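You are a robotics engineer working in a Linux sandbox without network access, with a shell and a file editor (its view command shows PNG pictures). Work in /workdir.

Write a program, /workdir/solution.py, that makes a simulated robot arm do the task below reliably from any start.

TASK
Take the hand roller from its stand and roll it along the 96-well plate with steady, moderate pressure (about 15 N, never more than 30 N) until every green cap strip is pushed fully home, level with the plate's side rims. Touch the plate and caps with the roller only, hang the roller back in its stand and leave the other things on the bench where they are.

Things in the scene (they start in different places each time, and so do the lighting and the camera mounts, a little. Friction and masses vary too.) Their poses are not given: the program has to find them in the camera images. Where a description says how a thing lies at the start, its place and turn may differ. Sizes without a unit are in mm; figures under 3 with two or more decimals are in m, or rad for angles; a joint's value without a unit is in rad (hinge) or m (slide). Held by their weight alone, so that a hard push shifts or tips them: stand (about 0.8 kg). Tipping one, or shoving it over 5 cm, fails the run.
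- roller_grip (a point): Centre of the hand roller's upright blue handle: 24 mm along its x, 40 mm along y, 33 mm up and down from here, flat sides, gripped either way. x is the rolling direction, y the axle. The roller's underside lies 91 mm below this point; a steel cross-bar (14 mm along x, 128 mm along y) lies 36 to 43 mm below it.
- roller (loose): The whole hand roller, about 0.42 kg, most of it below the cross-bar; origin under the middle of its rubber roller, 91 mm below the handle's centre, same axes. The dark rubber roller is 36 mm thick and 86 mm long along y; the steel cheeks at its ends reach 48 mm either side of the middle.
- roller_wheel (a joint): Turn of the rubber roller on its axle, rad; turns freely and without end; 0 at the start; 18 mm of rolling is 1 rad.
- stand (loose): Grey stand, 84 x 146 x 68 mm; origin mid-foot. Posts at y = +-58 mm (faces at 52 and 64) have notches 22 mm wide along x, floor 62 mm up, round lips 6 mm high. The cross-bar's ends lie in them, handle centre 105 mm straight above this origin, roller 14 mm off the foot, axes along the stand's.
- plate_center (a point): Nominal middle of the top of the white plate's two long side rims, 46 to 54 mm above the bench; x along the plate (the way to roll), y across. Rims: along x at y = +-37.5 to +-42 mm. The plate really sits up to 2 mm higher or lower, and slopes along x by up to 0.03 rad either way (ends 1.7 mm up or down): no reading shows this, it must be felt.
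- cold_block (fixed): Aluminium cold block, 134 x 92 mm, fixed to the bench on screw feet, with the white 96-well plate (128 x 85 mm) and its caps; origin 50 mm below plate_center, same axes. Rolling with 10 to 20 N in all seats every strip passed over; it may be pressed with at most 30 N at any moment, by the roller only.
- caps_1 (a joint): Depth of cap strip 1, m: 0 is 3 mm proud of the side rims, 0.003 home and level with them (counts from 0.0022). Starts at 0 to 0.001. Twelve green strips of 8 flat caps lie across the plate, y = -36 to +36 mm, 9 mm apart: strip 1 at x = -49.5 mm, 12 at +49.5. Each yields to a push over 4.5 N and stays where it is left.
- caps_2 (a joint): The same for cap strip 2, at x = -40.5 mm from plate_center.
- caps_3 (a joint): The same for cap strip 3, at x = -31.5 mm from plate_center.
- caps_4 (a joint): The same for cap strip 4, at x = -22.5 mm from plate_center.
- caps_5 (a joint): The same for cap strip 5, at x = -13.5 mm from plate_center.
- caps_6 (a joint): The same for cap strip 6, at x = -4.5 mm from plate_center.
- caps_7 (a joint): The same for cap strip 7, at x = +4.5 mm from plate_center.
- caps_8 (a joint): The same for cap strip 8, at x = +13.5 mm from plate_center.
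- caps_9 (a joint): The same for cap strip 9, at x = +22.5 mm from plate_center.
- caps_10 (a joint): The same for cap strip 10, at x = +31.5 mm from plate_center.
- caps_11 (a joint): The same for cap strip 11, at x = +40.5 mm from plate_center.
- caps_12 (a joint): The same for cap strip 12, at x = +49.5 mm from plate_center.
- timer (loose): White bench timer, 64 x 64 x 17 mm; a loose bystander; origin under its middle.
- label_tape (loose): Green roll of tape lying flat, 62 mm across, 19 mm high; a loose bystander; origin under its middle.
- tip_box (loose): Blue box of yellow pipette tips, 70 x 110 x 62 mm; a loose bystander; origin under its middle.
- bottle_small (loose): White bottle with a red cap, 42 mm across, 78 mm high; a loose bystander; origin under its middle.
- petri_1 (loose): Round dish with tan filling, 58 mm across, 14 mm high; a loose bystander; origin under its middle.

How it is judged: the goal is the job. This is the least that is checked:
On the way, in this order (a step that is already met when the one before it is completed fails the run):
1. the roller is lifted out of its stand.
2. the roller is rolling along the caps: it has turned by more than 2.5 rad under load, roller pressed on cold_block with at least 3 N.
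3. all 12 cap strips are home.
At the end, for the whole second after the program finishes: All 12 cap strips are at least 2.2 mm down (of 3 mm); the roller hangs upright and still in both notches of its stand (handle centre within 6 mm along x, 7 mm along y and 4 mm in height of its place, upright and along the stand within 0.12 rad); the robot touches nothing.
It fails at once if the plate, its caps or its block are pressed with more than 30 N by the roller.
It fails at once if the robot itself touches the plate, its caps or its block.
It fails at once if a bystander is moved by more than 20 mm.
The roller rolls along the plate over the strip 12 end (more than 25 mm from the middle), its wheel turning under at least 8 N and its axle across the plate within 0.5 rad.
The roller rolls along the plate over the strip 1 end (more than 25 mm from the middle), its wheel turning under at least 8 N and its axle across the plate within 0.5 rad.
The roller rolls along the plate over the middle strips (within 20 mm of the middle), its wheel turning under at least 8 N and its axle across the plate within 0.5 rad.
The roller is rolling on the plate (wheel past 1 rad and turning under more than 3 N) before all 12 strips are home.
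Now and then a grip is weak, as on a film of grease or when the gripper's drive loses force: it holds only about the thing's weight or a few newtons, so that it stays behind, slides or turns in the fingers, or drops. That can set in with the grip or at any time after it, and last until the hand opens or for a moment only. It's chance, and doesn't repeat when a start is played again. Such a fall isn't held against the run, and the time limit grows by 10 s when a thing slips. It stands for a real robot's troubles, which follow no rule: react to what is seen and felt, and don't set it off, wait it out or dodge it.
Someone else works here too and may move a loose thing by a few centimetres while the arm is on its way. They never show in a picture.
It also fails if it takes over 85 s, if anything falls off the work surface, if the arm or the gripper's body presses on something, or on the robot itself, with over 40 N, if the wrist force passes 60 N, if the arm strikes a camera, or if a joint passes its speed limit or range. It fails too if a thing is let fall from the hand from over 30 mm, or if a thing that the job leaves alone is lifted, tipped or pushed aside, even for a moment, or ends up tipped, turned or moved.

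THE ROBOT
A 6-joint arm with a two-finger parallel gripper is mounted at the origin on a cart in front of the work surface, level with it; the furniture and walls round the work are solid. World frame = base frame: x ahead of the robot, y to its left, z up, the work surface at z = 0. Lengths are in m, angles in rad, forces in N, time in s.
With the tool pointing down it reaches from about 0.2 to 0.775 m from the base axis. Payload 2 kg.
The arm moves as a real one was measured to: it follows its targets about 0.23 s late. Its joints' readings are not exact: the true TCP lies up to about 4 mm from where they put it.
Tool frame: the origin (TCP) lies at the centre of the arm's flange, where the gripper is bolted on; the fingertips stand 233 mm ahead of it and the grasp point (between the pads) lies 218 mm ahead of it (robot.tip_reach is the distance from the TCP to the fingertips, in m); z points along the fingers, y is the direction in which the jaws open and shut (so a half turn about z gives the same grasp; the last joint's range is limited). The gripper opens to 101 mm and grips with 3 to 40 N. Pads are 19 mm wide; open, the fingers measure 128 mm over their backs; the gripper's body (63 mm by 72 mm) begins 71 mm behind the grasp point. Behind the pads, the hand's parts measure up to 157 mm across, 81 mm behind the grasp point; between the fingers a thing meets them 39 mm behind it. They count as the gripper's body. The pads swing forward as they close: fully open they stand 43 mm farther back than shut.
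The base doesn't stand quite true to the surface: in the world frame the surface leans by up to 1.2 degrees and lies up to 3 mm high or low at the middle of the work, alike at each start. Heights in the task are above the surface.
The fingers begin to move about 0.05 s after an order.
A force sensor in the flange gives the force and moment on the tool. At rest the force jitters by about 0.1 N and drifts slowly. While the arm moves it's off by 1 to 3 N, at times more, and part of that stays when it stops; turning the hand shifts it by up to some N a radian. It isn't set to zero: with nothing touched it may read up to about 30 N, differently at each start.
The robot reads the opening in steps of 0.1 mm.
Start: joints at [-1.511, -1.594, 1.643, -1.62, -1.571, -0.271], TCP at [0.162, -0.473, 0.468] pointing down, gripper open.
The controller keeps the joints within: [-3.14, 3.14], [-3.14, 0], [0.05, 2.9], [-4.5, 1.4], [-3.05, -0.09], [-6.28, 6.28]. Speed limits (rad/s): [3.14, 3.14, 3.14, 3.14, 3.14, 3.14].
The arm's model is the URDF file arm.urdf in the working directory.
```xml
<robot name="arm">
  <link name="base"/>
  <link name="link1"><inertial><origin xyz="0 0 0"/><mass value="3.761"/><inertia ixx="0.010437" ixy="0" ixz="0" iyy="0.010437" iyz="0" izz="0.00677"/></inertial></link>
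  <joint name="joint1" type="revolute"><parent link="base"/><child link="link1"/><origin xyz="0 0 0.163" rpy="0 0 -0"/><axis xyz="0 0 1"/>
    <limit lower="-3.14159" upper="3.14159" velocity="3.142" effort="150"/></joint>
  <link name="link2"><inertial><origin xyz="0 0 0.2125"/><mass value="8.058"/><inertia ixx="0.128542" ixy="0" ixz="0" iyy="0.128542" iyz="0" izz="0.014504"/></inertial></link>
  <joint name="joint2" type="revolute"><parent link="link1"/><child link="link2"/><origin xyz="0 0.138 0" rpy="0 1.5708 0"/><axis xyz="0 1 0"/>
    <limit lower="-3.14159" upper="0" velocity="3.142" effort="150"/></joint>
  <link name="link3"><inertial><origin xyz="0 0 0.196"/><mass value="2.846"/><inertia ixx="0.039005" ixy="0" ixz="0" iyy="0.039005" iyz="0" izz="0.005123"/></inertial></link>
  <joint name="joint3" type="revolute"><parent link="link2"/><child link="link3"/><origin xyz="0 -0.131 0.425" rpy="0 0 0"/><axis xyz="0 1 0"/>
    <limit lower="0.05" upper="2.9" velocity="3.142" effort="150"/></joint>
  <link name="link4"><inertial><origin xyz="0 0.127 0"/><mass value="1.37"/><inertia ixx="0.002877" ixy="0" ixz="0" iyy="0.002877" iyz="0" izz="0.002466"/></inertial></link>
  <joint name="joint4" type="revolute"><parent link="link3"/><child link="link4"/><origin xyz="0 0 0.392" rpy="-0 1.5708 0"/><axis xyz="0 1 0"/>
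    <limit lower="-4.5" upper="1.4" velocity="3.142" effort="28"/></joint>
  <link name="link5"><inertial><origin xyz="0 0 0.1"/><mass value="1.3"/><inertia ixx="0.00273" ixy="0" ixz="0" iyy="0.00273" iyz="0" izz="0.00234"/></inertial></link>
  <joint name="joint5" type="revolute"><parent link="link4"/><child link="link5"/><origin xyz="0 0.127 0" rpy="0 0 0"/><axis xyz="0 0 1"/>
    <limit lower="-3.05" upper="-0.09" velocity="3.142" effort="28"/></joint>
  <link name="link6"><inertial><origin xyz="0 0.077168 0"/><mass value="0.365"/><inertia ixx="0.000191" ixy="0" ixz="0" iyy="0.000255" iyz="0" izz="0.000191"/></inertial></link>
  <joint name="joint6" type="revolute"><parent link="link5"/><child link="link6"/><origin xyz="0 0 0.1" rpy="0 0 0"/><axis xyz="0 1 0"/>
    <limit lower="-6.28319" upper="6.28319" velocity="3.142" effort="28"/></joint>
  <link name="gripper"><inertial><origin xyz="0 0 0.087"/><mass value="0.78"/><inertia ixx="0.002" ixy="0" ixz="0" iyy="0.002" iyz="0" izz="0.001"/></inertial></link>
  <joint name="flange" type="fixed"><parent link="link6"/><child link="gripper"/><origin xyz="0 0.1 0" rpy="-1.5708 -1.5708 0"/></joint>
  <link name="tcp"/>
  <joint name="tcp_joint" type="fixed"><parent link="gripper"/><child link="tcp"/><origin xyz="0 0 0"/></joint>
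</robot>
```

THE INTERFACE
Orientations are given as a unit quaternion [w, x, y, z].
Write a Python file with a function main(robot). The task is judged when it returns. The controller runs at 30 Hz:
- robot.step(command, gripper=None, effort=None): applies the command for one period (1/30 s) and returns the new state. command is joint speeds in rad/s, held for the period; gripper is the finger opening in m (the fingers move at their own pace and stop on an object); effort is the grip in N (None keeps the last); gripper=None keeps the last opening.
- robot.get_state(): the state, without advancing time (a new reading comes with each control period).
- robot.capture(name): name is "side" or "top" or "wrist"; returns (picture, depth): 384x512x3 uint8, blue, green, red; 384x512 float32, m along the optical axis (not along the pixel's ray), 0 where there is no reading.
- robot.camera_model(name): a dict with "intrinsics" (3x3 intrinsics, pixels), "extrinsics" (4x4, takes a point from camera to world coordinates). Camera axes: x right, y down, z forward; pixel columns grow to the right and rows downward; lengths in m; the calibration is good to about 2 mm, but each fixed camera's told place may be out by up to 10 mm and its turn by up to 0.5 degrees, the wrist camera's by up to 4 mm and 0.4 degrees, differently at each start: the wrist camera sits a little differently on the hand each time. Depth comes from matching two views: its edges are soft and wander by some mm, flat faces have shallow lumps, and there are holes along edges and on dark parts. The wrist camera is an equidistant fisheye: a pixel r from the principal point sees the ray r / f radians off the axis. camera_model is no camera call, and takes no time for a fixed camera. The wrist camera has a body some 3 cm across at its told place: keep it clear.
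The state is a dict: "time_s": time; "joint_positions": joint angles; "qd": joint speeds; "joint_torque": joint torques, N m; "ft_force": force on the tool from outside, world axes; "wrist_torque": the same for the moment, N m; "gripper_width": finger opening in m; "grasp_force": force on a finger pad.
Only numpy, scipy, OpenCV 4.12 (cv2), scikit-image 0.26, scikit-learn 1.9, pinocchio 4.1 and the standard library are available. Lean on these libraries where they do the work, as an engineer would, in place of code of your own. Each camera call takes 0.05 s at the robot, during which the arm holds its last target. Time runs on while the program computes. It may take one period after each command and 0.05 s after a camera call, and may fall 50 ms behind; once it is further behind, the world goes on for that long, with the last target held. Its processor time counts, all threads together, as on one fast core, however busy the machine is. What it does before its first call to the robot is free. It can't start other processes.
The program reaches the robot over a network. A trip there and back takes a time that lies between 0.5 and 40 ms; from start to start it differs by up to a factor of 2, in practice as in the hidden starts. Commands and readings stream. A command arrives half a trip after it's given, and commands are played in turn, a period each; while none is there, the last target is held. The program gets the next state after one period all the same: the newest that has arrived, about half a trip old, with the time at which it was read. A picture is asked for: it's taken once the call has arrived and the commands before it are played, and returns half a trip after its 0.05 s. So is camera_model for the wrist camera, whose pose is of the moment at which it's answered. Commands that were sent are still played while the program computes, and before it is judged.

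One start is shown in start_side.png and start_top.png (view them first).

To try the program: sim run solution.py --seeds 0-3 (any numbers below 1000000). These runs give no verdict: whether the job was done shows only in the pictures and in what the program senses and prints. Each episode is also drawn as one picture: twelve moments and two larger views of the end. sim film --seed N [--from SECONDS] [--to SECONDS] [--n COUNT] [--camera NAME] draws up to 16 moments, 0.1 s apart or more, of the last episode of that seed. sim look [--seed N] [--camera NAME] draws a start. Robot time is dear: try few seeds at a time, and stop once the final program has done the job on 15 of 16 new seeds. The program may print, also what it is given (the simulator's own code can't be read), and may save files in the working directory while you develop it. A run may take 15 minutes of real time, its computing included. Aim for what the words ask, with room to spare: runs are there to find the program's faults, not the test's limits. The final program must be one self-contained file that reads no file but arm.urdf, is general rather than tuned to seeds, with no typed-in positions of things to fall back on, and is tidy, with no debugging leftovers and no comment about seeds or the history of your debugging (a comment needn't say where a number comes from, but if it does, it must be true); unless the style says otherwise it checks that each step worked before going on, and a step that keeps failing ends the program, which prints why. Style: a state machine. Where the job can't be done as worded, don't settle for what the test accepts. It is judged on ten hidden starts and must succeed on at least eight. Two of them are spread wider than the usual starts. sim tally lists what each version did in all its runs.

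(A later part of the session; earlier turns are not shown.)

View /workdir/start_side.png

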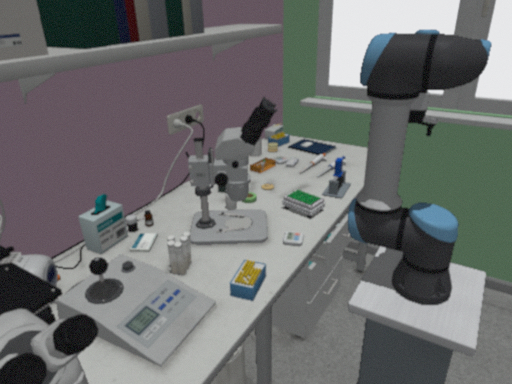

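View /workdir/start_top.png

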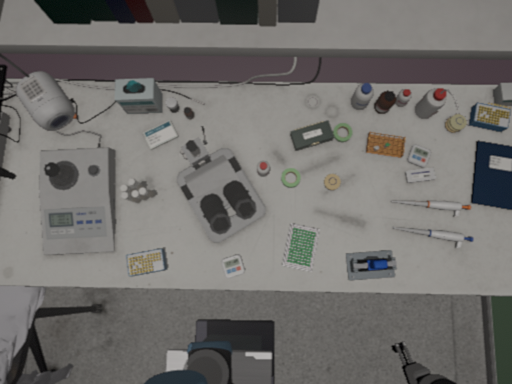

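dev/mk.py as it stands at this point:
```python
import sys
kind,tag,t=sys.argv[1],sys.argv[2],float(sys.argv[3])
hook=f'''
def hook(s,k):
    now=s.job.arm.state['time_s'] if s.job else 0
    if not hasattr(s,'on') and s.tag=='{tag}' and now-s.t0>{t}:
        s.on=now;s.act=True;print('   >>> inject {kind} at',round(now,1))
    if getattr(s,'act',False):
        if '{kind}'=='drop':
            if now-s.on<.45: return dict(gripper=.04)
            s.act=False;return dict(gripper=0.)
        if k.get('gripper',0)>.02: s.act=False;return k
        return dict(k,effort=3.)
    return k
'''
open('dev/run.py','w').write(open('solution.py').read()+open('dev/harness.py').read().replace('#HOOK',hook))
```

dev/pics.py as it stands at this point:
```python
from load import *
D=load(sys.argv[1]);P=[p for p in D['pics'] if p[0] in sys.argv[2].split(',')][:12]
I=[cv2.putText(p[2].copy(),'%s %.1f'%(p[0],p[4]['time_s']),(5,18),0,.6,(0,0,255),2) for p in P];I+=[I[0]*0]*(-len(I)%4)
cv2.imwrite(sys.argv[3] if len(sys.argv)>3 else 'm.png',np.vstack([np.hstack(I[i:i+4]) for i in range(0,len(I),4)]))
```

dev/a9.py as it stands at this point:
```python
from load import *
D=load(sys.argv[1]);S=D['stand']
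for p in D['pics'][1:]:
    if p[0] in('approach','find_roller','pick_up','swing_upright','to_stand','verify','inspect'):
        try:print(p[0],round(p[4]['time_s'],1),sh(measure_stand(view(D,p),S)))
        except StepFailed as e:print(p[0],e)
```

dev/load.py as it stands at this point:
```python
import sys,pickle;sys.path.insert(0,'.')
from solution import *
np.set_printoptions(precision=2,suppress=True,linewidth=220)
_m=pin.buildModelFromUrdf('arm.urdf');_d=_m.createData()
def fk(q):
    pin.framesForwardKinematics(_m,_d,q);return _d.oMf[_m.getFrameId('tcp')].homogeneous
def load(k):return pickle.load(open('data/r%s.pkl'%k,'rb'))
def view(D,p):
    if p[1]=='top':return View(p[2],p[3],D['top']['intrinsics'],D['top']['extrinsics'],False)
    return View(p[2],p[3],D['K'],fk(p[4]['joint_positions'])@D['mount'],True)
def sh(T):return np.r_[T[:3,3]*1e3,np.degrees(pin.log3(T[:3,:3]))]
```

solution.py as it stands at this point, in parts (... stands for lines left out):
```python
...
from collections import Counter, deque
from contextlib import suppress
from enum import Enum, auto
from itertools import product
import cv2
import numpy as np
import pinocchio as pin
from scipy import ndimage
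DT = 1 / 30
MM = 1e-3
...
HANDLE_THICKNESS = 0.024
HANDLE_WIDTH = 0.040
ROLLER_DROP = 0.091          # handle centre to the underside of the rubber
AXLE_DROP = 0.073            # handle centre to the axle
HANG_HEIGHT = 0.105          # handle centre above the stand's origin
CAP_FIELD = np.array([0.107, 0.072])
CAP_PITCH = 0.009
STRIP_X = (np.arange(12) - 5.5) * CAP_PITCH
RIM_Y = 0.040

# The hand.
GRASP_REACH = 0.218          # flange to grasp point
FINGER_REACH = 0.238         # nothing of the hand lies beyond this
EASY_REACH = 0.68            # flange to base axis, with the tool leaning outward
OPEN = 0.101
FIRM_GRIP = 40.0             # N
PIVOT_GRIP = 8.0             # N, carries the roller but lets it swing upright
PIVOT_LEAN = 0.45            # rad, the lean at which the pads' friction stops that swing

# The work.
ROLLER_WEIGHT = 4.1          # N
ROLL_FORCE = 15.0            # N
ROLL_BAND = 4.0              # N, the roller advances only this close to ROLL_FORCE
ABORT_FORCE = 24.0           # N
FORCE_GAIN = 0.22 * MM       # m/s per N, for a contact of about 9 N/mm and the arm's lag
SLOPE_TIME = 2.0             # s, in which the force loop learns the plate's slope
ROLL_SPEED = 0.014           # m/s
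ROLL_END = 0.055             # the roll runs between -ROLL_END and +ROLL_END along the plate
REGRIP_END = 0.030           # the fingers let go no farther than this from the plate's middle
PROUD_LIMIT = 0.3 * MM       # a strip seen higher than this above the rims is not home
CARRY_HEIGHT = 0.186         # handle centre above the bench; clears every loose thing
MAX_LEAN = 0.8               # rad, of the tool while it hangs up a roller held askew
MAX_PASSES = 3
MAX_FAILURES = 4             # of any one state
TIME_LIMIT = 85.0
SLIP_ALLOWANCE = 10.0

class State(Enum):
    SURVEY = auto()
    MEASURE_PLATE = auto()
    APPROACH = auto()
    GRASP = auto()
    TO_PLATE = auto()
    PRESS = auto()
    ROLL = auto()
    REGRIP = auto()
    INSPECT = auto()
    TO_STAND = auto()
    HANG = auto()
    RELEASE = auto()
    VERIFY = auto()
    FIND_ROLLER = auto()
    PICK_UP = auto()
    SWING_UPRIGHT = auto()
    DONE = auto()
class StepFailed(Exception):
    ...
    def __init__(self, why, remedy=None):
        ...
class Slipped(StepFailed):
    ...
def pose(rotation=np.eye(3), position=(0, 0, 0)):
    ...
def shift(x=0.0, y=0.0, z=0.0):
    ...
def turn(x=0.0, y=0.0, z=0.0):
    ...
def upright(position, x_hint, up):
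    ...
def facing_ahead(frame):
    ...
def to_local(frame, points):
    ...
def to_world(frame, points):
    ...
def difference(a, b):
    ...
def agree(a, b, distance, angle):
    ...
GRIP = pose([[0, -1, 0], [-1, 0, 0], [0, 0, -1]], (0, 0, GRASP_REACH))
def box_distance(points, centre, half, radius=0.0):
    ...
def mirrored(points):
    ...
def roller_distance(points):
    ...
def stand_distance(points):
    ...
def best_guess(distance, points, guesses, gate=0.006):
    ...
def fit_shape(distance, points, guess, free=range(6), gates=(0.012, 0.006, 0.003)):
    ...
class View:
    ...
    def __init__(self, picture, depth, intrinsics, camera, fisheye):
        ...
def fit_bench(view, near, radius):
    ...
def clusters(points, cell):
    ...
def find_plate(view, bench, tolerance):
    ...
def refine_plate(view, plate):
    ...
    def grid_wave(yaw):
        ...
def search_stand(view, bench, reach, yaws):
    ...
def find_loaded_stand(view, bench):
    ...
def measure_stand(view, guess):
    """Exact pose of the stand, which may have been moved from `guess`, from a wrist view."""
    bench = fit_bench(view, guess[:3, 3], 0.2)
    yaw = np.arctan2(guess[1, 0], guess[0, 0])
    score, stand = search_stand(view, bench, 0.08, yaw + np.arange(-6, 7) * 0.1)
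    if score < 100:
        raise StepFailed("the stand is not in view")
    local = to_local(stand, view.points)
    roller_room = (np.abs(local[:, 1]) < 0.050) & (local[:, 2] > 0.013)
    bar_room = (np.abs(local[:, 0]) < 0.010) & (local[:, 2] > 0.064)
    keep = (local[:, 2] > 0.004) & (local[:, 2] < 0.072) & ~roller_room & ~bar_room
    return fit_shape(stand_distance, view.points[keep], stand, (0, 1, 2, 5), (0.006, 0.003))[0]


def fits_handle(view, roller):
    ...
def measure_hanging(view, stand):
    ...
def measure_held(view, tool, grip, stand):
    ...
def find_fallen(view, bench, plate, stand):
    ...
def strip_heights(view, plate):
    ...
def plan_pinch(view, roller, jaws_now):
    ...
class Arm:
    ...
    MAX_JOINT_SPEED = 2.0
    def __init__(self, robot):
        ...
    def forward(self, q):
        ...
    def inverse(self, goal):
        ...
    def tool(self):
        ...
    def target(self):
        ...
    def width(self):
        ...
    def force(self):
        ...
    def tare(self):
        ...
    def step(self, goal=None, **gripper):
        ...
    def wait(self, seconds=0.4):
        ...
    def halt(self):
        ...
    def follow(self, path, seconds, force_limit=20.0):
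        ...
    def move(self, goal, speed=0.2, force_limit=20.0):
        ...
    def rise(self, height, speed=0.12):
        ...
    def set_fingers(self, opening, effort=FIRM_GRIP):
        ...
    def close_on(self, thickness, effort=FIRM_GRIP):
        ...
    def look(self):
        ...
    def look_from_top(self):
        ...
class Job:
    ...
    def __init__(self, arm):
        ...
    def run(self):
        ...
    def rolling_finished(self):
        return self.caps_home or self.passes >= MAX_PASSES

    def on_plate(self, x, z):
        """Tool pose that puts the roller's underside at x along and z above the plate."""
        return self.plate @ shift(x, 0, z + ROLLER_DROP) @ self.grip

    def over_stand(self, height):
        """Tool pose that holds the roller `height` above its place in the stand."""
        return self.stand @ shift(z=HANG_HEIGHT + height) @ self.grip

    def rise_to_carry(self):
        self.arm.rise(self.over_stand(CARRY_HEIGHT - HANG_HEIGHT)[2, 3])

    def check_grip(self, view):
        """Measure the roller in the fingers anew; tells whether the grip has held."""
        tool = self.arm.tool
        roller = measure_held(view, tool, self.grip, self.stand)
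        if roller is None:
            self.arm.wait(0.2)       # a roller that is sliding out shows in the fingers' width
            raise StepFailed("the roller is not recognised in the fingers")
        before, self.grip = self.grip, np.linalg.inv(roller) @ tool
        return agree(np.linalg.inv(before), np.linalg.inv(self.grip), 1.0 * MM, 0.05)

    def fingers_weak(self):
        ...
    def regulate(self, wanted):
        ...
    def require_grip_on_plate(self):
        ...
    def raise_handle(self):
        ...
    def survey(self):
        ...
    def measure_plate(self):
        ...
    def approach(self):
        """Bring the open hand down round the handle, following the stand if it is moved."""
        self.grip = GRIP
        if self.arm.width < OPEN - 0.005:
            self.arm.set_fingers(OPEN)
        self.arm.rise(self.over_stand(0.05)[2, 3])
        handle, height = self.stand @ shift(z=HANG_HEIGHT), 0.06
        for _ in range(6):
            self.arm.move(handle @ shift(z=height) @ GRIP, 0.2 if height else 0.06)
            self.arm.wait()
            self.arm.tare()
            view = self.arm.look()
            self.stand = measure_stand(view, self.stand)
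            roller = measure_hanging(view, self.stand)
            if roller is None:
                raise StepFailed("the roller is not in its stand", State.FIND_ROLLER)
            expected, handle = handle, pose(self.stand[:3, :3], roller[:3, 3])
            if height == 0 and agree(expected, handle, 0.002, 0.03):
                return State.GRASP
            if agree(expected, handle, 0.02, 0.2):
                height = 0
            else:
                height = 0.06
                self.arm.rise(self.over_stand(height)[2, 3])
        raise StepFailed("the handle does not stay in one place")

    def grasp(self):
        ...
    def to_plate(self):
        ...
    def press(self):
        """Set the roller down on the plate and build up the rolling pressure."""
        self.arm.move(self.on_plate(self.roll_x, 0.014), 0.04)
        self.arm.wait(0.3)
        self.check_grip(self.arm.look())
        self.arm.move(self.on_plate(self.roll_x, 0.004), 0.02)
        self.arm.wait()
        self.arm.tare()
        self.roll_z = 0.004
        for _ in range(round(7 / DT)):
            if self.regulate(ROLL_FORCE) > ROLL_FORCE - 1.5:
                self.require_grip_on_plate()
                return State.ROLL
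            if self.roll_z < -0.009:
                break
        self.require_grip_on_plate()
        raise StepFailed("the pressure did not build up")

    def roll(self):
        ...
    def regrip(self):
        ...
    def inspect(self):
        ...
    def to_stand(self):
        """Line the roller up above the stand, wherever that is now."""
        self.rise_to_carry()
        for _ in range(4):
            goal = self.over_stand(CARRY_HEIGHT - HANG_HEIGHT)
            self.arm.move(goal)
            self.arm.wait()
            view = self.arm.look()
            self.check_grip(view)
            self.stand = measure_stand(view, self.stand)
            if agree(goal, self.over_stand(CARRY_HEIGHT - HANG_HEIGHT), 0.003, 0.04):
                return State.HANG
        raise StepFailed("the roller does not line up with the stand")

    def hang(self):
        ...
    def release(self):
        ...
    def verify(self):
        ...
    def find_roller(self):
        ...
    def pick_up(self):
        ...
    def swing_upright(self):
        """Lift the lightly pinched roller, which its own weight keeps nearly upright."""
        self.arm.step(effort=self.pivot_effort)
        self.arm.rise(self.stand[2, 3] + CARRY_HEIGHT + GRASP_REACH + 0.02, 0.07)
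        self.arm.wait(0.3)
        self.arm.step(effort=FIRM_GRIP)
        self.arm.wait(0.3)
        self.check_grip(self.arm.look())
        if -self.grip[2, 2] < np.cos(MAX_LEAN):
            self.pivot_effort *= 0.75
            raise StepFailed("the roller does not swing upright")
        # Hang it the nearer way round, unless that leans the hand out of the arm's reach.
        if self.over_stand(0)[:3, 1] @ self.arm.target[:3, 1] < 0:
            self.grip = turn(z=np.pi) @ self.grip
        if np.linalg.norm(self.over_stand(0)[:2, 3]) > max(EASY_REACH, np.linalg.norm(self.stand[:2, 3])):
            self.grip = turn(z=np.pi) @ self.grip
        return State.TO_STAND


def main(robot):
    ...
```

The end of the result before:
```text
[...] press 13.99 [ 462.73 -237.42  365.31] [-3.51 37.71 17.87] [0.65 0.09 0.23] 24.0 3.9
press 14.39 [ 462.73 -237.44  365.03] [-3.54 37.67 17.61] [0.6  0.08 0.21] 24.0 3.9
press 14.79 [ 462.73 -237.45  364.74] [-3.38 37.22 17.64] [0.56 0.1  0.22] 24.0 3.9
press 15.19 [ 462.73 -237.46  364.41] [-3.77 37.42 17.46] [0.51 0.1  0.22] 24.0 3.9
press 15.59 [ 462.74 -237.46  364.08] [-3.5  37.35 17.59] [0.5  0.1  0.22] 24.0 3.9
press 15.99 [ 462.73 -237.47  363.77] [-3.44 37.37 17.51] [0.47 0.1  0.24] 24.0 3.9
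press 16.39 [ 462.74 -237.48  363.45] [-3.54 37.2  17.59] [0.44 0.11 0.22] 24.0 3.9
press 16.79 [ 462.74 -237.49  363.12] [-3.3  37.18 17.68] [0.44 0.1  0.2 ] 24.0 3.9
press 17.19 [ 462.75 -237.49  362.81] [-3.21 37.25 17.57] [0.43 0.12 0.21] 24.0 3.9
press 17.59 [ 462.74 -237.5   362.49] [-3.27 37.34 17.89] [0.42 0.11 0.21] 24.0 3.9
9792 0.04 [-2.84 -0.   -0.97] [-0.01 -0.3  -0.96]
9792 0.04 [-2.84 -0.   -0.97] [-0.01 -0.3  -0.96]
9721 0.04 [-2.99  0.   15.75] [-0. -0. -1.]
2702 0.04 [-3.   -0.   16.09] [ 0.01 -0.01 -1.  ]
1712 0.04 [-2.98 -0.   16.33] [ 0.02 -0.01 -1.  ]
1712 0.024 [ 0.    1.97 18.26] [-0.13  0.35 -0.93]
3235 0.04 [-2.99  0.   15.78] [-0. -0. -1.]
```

```bash
cd /workdir; python - <<'E'
s=open('solution.py').read()
s=s.replace("PIVOT_GRIP = 8.0 ","PIVOT_GRIP = 7.0 ").replace("            if self.roll_z < -0.009:","            if self.roll_z < -0.009 or self.fingers_weak():")
open('solution.py','w').write(s)
E
F='grep -v -E "printed|drawn|SURVEY|MEASURE|^1 run"'
python dev/mk.py drop to_plate 1.35; sim run dev/run.py --seeds 17| eval $F; python dev/mk.py drop to_plate 0.85; sim run dev/run.py --seeds 18,20| eval $F; python dev/mk.py drop hang 0.5; sim run dev/run.py --seeds 21| eval $F;python dev/mk.py drop inspect 0.8; sim run dev/run.py --seeds 22| eval $F
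```

```text
seed 17: ran (64.23 s, 2.23 s of it while the program computed)
  peaks (forces smoothed over 0.04 s; joint_speed as a share of its limit): {'wrist_N': 13.61, 'joint_speed': 0.43}
    key 9721
      2.3 s  APPROACH
               [stand moved [17.1 -2.9  8.4] [-0.   -0.    0.09] ]
      5.0 s  GRASP
      7.0 s  TO_PLATE
       >>> inject drop at 8.3
             TO_PLATE failed: the roller left the fingers
      9.1 s  FIND_ROLLER
     11.6 s  PICK_UP
     19.6 s  SWING_UPRIGHT
               [grip moved [19.3  1.3 22.1] [ 0.    -1.389  0.   ] 49.0 ]
     21.9 s  TO_STAND
     26.4 s  HANG
     30.8 s  RELEASE
     32.1 s  APPROACH
     36.0 s  GRASP
     37.8 s  TO_PLATE
     39.7 s  PRESS
     44.5 s  ROLL
             pressed with 13.5 to 17.1 N, mean 15.0 N
     53.1 s  INSPECT
             strips above the rims, mm: [-0.3 -0.2 -0.2 -0.3 -0.2 -0.3 -0.4 -0.5 -0.5 -0.4 -0.6 -0.7]
     54.6 s  TO_STAND
     56.0 s  HANG
     60.5 s  RELEASE
     61.9 s  VERIFY
             roller off its place by, mm: [ 0.8  0.4 -0.1]
    Done: all strips are home and the roller hangs in its stand.
seed 18: ran (40.91 s, 2.77 s of it while the program computed)
  peaks (forces smoothed over 0.04 s; joint_speed as a share of its limit): {'wrist_N': 4.94, 'joint_speed': 0.45}
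    key 9792
      2.2 s  APPROACH
      5.1 s  GRASP
      7.1 s  TO_PLATE
       >>> inject drop at 7.9
             TO_PLATE failed: the roller left the fingers
      8.7 s  FIND_ROLLER
     11.2 s  PICK_UP
     18.7 s  SWING_UPRIGHT
               [grip moved [-0.3  0.4  4.3] [ 0.    -1.002  0.   ] 47.9 ]
             SWING_UPRIGHT failed: the roller does not swing upright
     21.3 s  SWING_UPRIGHT
               [grip moved [-0.1  0.1 -0.4] [ 0.   -0.05  0.  ] 47.9 ]
             SWING_UPRIGHT failed: the roller does not swing upright
     22.0 s  SWING_UPRIGHT
               [grip moved [ 0.7 -0.  -1.4] [ 0.    -0.107  0.   ] 47.9 ]
     22.8 s  TO_STAND
               [stand moved [-0.1 33.5 -1. ] [-0.01  0.   -0.01] ]
               [stand moved [ -0.1 -36.6   0.2] [ 0.  0. -0.] ]
               [stand moved [ 0.2 45.9 -0.3] [ 0. -0. -0.] ]
               [stand moved [ -0.  -45.6   0.4] [ 0.   -0.    0.01] ]
             TO_STAND failed: the roller does not line up with the stand
     28.0 s  TO_STAND
               [stand moved [ 0.1 30.6 -0.4] [ 0. -0.  0.] ]
               [stand moved [ -0.  -30.9   0.2] [ 0.    0.   -0.01] ]
               [stand moved [-0.1 46.2 -0.2] [-0. -0.  0.] ]
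               [stand moved [ -0.1 -45.9   0.4] [ 0. -0.  0.] ]
             TO_STAND failed: the roller does not line up with the stand
     31.9 s  TO_STAND
               [stand moved [ 0.3 45.7 -0.5] [ 0.   -0.   -0.01] ]
               [stand moved [  0.1 -45.7   0.5] [-0.    0.    0.01] ]
               [stand moved [ 0.1 45.9 -0.4] [ 0.    0.   -0.01] ]
               [stand moved [  0.5 -45.9   0.5] [ 0.   -0.    0.01] ]
             TO_STAND failed: the roller does not line up with the stand
     35.6 s  TO_STAND
               [stand moved [ 0.2 46.6 -0.5] [-0.    0.   -0.01] ]
               [stand moved [  0.5 -46.5   0.4] [0.   0.   0.01] ]
               [stand moved [ 0.1 33.5 -0.4] [-0.   -0.   -0.01] ]
               [stand moved [  0.3 -33.9   0.3] [ 0.   -0.    0.01] ]
    Giving up: TO_STAND keeps failing: the roller does not line up with the stand.
seed 20: ran (61.48 s, 1.76 s of it while the program computed)
  peaks (forces smoothed over 0.04 s; joint_speed as a share of its limit): {'wrist_N': 14.39, 'joint_speed': 0.48}
    key 4139
      2.1 s  APPROACH
               [stand moved [ 2.9 12.  -7.9] [ 0.01 -0.01  0.06] ]
      5.1 s  GRASP
      7.0 s  TO_PLATE
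       >>> inject drop at 7.9
             TO_PLATE failed: the roller left the fingers
      8.6 s  FIND_ROLLER
     11.0 s  PICK_UP
     19.0 s  SWING_UPRIGHT
               [grip moved [15.8 -0.8 19.5] [ 0.    -1.354  0.   ] 48.7 ]
     21.2 s  TO_STAND
     23.3 s  HANG
     27.8 s  RELEASE
     29.1 s  APPROACH
     32.9 s  GRASP
     34.7 s  TO_PLATE
     36.5 s  PRESS
     41.7 s  ROLL
             pressed with 13.7 to 17.4 N, mean 15.2 N
     50.2 s  INSPECT
             strips above the rims, mm: [-0.4 -0.3 -0.7 -0.5 -0.5 -0.5 -0.4 -0.5 -0.5 -0.5 -0.5 -0.4]
     51.7 s  TO_STAND
     53.2 s  HANG
     57.7 s  RELEASE
     59.2 s  VERIFY
             roller off its place by, mm: [ 0.1  0.8 -0.2]
    Done: all strips are home and the roller hangs in its stand.
2 run
seed 21: ran (31.55 s, 1.09 s of it while the program computed)
  peaks (forces smoothed over 0.04 s; joint_speed as a share of its limit): {'wrist_N': 13.1, 'joint_speed': 0.38}
    key 6377
      2.3 s  APPROACH
      5.3 s  GRASP
      7.2 s  TO_PLATE
      9.0 s  PRESS
     13.9 s  ROLL
             pressed with 11.8 to 16.5 N, mean 14.4 N
     22.4 s  INSPECT
             strips above the rims, mm: [-0.2 -0.2 -0.3 -0.6 -0.4 -0.5 -0.7 -0.6 -0.8 -0.9 -1.1 -1. ]
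     24.0 s  TO_STAND
     25.5 s  HANG
       >>> inject drop at 26.0
             HANG failed: the roller left the fingers
     26.7 s  FIND_ROLLER
     29.0 s  VERIFY
             roller off its place by, mm: [ 1.3 -0.3 -0.5]
    Done: all strips are home and the roller hangs in its stand.
seed 22: ran (76.73 s, 2.55 s of it while the program computed)
  peaks (forces smoothed over 0.04 s; joint_speed as a share of its limit): {'wrist_N': 12.9, 'joint_speed': 0.41}
    key 4976
      2.1 s  APPROACH
      5.0 s  GRASP
      6.8 s  TO_PLATE
      8.8 s  PRESS
     13.3 s  ROLL
             pressed with 11.4 to 16.3 N, mean 14.4 N
     21.8 s  INSPECT
       >>> inject drop at 22.6
             INSPECT failed: the roller left the fingers
     23.4 s  FIND_ROLLER
     25.6 s  PICK_UP
     32.5 s  SWING_UPRIGHT
     34.7 s  TO_STAND
     39.6 s  HANG
     44.2 s  RELEASE
     45.5 s  APPROACH
     49.3 s  GRASP
     51.2 s  TO_PLATE
     53.2 s  PRESS
     57.4 s  ROLL
             pressed with 12.4 to 15.8 N, mean 14.5 N
     65.9 s  INSPECT
             strips above the rims, mm: [-0.2 -0.2 -0.1 -0.4 -0.3 -0.4 -0.4 -0.5 -0.4 -0.7 -0.6 -0.5]
     67.5 s  TO_STAND
     68.5 s  HANG
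     73.0 s  RELEASE
     74.4 s  VERIFY
             roller off its place by, mm: [ 0.5  0.7 -0.2]
    Done: all strips are home and the roller hangs in its stand.
```

```bash
cd /workdir; python dev/pics.py 9792 pick_up,swing_upright,to_stand; python dev/pics.py 4976 find_roller,pick_up,swing_upright,to_stand m2.png; python dev/a9.py 4976
```

View /workdir/m.png

View /workdir/m2.png

```text
approach 3.4 [ 626.05 -333.02    3.33   -0.45   -0.73    2.64]
approach 5.0 [ 625.57 -332.69    3.17   -0.46   -0.74    2.77]
find_roller 25.6 [ 627.46 -332.86    3.57   -0.44   -0.73    1.79]
pick_up 28.1 [ 628.71 -333.23    3.91   -0.3    -0.89    2.27]
swing_upright 34.7 [ 628.56 -333.47    4.02   -0.29   -0.88    1.6 ]
to_stand 38.6 [ 628.64 -334.9     3.9    -0.7    -0.6     1.82]
to_stand 39.6 [ 628.79 -334.96    3.9    -0.73   -0.6     1.79]
approach 47.7 [ 626.41 -333.78    3.35   -0.45   -0.71    2.28]
approach 49.3 [ 626.82 -333.42    3.17   -0.45   -0.75    1.71]
inspect 67.5 [ 628.54 -332.68    3.97   -0.42   -0.75    2.22]
to_stand 68.5 [ 627.13 -333.68    3.45   -0.45   -0.75    1.6 ]
verify 75.2 [ 626.78 -333.56    3.38   -0.44   -0.75    1.93]
```

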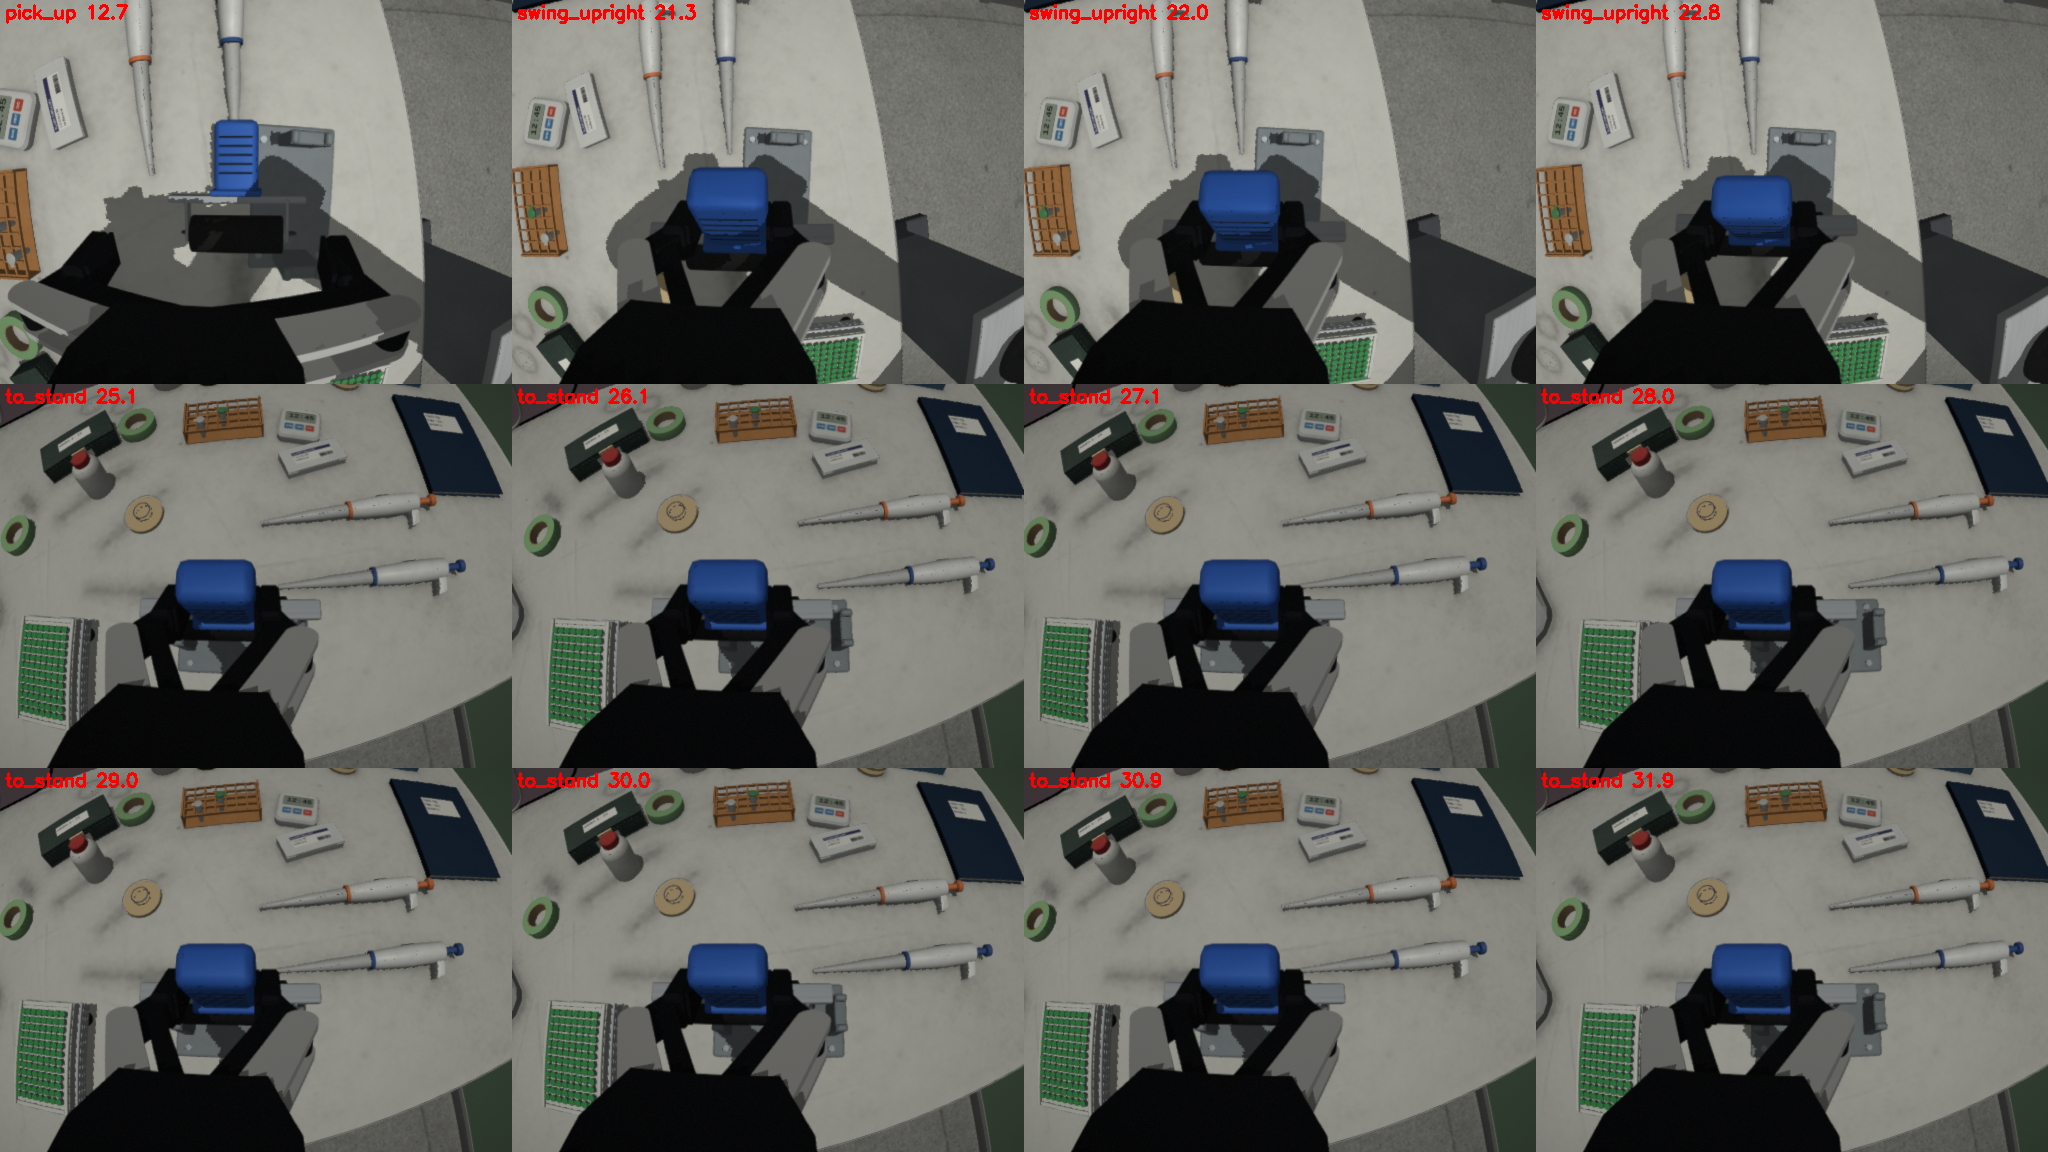

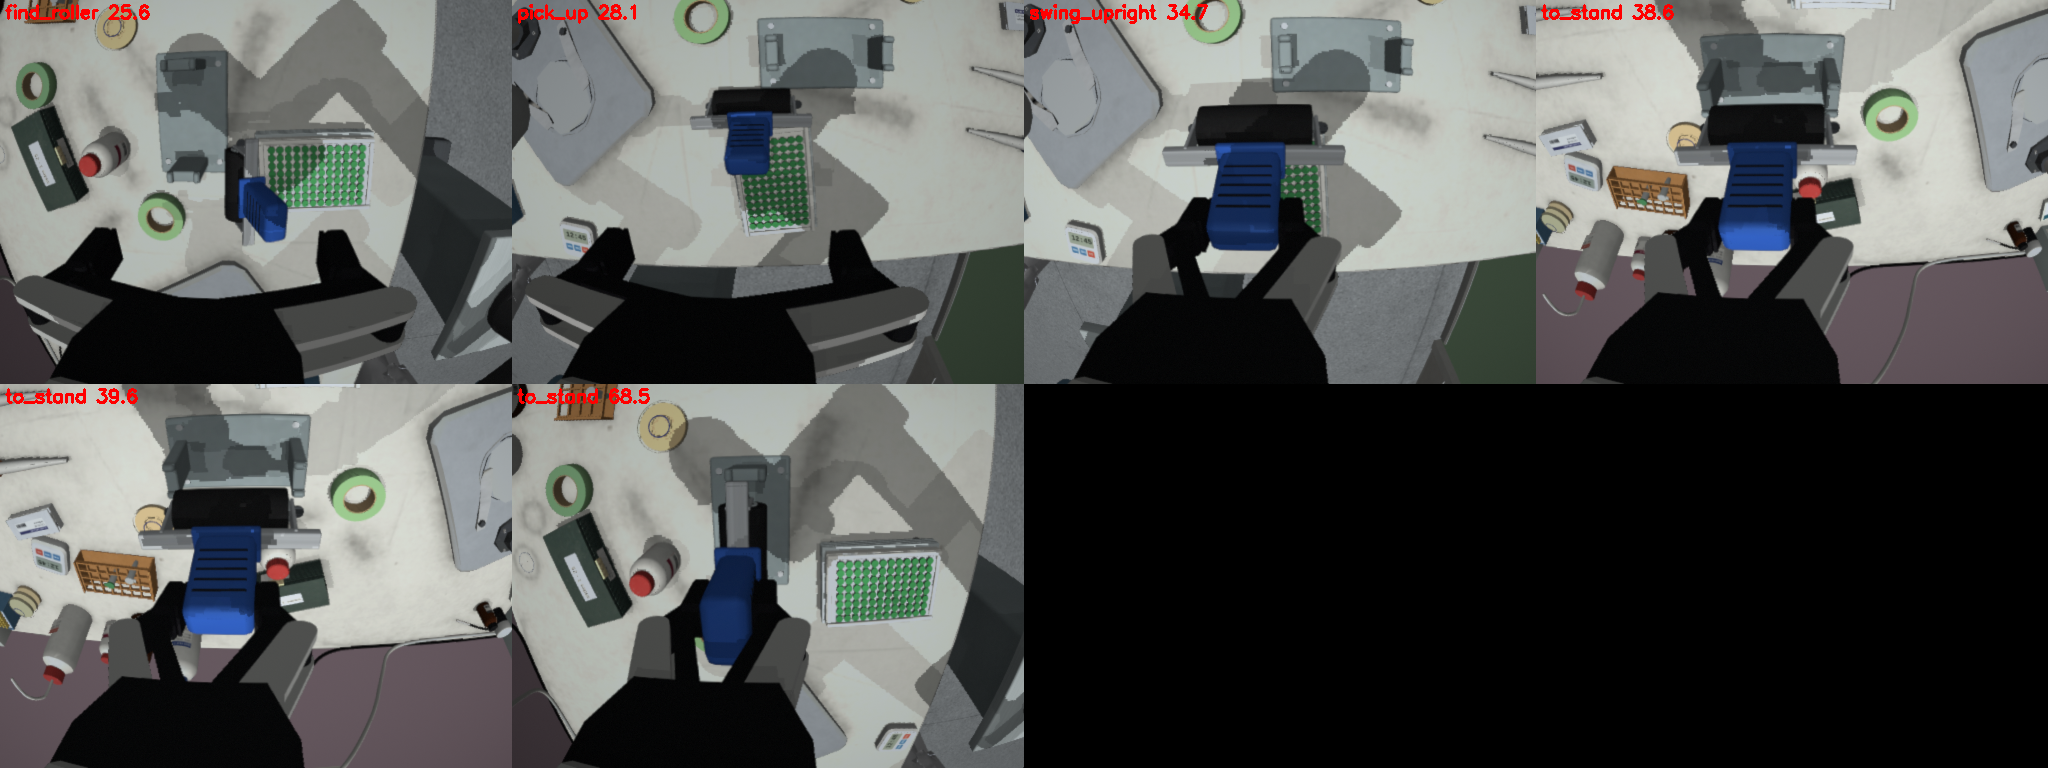

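```bash
cd /workdir; python - <<'E'
s=open('solution.py').read()
def rep(a,b):
    global s
    assert s.count(a)==1,a
    s=s.replace(a,b)
def between(a,b,new):
    global s
    i=s.index(a);j=s.index(b,i);s=s[:i]+new+s[j:]
rep('''    return fit_shape(stand_distance, view.points[keep], stand, (0, 1, 2, 5), (0.006, 0.003))[0]
''','''    stand, on_it = fit_shape(stand_distance, view.points[keep], stand, (0, 1, 2, 5), (0.006, 0.003))
    if np.sum(to_local(stand, on_it)[:, 2] > 0.04) < 60:
        raise StepFailed("the stand's posts are hidden")
    return stand
''')
rep('''    def over_stand(self, height):''','''    def over_stand(self, height, aside=0.0):''')
rep("self.stand @ shift(z=HANG_HEIGHT + height) @ self.grip","self.stand @ shift(0, aside, HANG_HEIGHT + height) @ self.grip")
rep("CARRY_HEIGHT = 0.186         # handle centre above the bench; clears every loose thing","CARRY_LIFT = 0.081           # above the roller's place in the stand; clears every loose thing")
rep("self.arm.rise(self.over_stand(CARRY_HEIGHT - HANG_HEIGHT)[2, 3])","self.arm.rise(self.over_stand(CARRY_LIFT)[2, 3])")
between("        for _ in range(4):\n            goal = self.over_stand","        raise StepFailed(\"the roller does not line up",'''        aside = 0.0
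        for _ in range(5):
            self.arm.move(self.over_stand(CARRY_LIFT, aside))
            self.arm.wait()
            view = self.arm.look()
            self.check_grip(view)
            expected = self.stand
            try:
                self.stand = measure_stand(view, expected)
            except StepFailed:
                aside = -aside or 0.05                       # look past the hand
                continue
            if agree(expected, self.stand, 0.01, 0.1):
                self.arm.move(self.over_stand(CARRY_LIFT), 0.08)
                return State.HANG
''')
rep('''        self.arm.tare()
        try:
            self.arm.move(self.over_stand(0.012)''','''        self.arm.wait(0.2)
        self.arm.tare()
        try:
            self.arm.move(self.over_stand(0.012)''')
rep('''            self.stand = measure_stand(view, self.stand)
            self.arm.tare()
''','''            with suppress(StepFailed):                       # the hand may hide the posts by now
                self.stand = measure_stand(view, self.stand)
            self.arm.tare()
''')
rep('''        self.arm.rise(self.stand[2, 3] + CARRY_HEIGHT + GRASP_REACH + 0.02, 0.07)
''','''        pinch = self.arm.target @ shift(z=GRASP_REACH)
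        pinch = pinch @ turn(y=np.arctan2(-pinch[2, 0], -pinch[2, 2]))       # tool upright
        pinch[2, 3] = self.stand[2, 3] + HANG_HEIGHT + CARRY_LIFT + 0.02
        self.arm.move(pinch @ shift(z=-GRASP_REACH), 0.07)
''')
rep("        if np.linalg.norm(self.over_stand(0)[:2, 3]) > max(EASY_REACH, np.linalg.norm(self.stand[:2, 3])):","        reach = max(EASY_REACH, np.linalg.norm(self.stand[:2, 3]))\n        if np.linalg.norm(self.over_stand(0)[:2, 3]) > reach:")
open('solution.py','w').write(s)
E
cat > dev/a11.py <<'E'
from load import *
import solution,glob
fs=solution.fit_shape
def f2(*a,**k):
    r=fs(*a,**k);solution.n=np.sum(to_local(*r)[:,2]>.04);return r
solution.fit_shape=f2
for k in sys.argv[1:]:
    D=load(k);o=[]
    for p in D['pics']:
        if p[0] in('approach','to_stand','hang','verify','find_roller'):
            solution.n=-1
            try:measure_stand(view(D,p),D['stand'])
            except StepFailed:pass
            o.append('%s:%d'%(p[0][:4],solution.n))
    print(k,*o)
E
OMP_NUM_THREADS=1 OPENBLAS_NUM_THREADS=1 python dev/a11.py 9792 4976 6377 4139 1696
F='grep -v -E "printed|drawn|SURVEY|MEASURE|^1 run"'; python dev/mk.py drop to_plate 0.85; sim run dev/run.py --seeds 18| eval $F
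```

```text
9792 appr:427 appr:702 find:556 to_s:0 to_s:479 to_s:0 to_s:501 to_s:0 to_s:424 to_s:0 to_s:496 to_s:0 to_s:530 to_s:0 to_s:538 to_s:0 to_s:511 to_s:0 to_s:460
4976 appr:445 appr:754 find:759 to_s:996 to_s:977 hang:1252 hang:1236 appr:457 appr:772 to_s:419 hang:459 hang:526 veri:466
6377 appr:451 appr:731 to_s:410 find:429 veri:449
4139 appr:417 appr:747 find:765 to_s:983 to_s:960 hang:1198 hang:1170 appr:436 appr:689 to_s:401 hang:427 hang:530 veri:427
1696 appr:463 appr:714 to_s:378 hang:417 hang:493 veri:429
seed 18: ran (43.77 s, 1.63 s of it while the program computed)
  peaks (forces smoothed over 0.04 s; joint_speed as a share of its limit): {'wrist_N': 14.17, 'joint_speed': 0.4}
    key 9792
      2.2 s  APPROACH
      5.2 s  GRASP
      7.1 s  TO_PLATE
       >>> inject drop at 8.0
             TO_PLATE failed: the roller left the fingers
      8.7 s  FIND_ROLLER
     11.2 s  APPROACH
     13.9 s  GRASP
               [grip moved [-0.7  0.9 -0.2] [-0.007  0.    -0.   ] 37.0 ]
     15.8 s  TO_PLATE
     18.0 s  PRESS
     23.1 s  ROLL
             pressed with 12.8 to 17.5 N, mean 14.8 N
     31.6 s  INSPECT
             strips above the rims, mm: [-0.3 -0.4 -0.5 -0.5 -0.7 -0.5 -0.6 -0.7 -0.8 -0.7 -0.7 -0.8]
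     33.2 s  TO_STAND
     35.4 s  HANG
     40.0 s  RELEASE
     41.5 s  VERIFY
             roller off its place by, mm: [ 1.1  0.5 -0.4]
    Done: all strips are home and the roller hangs in its stand.
```

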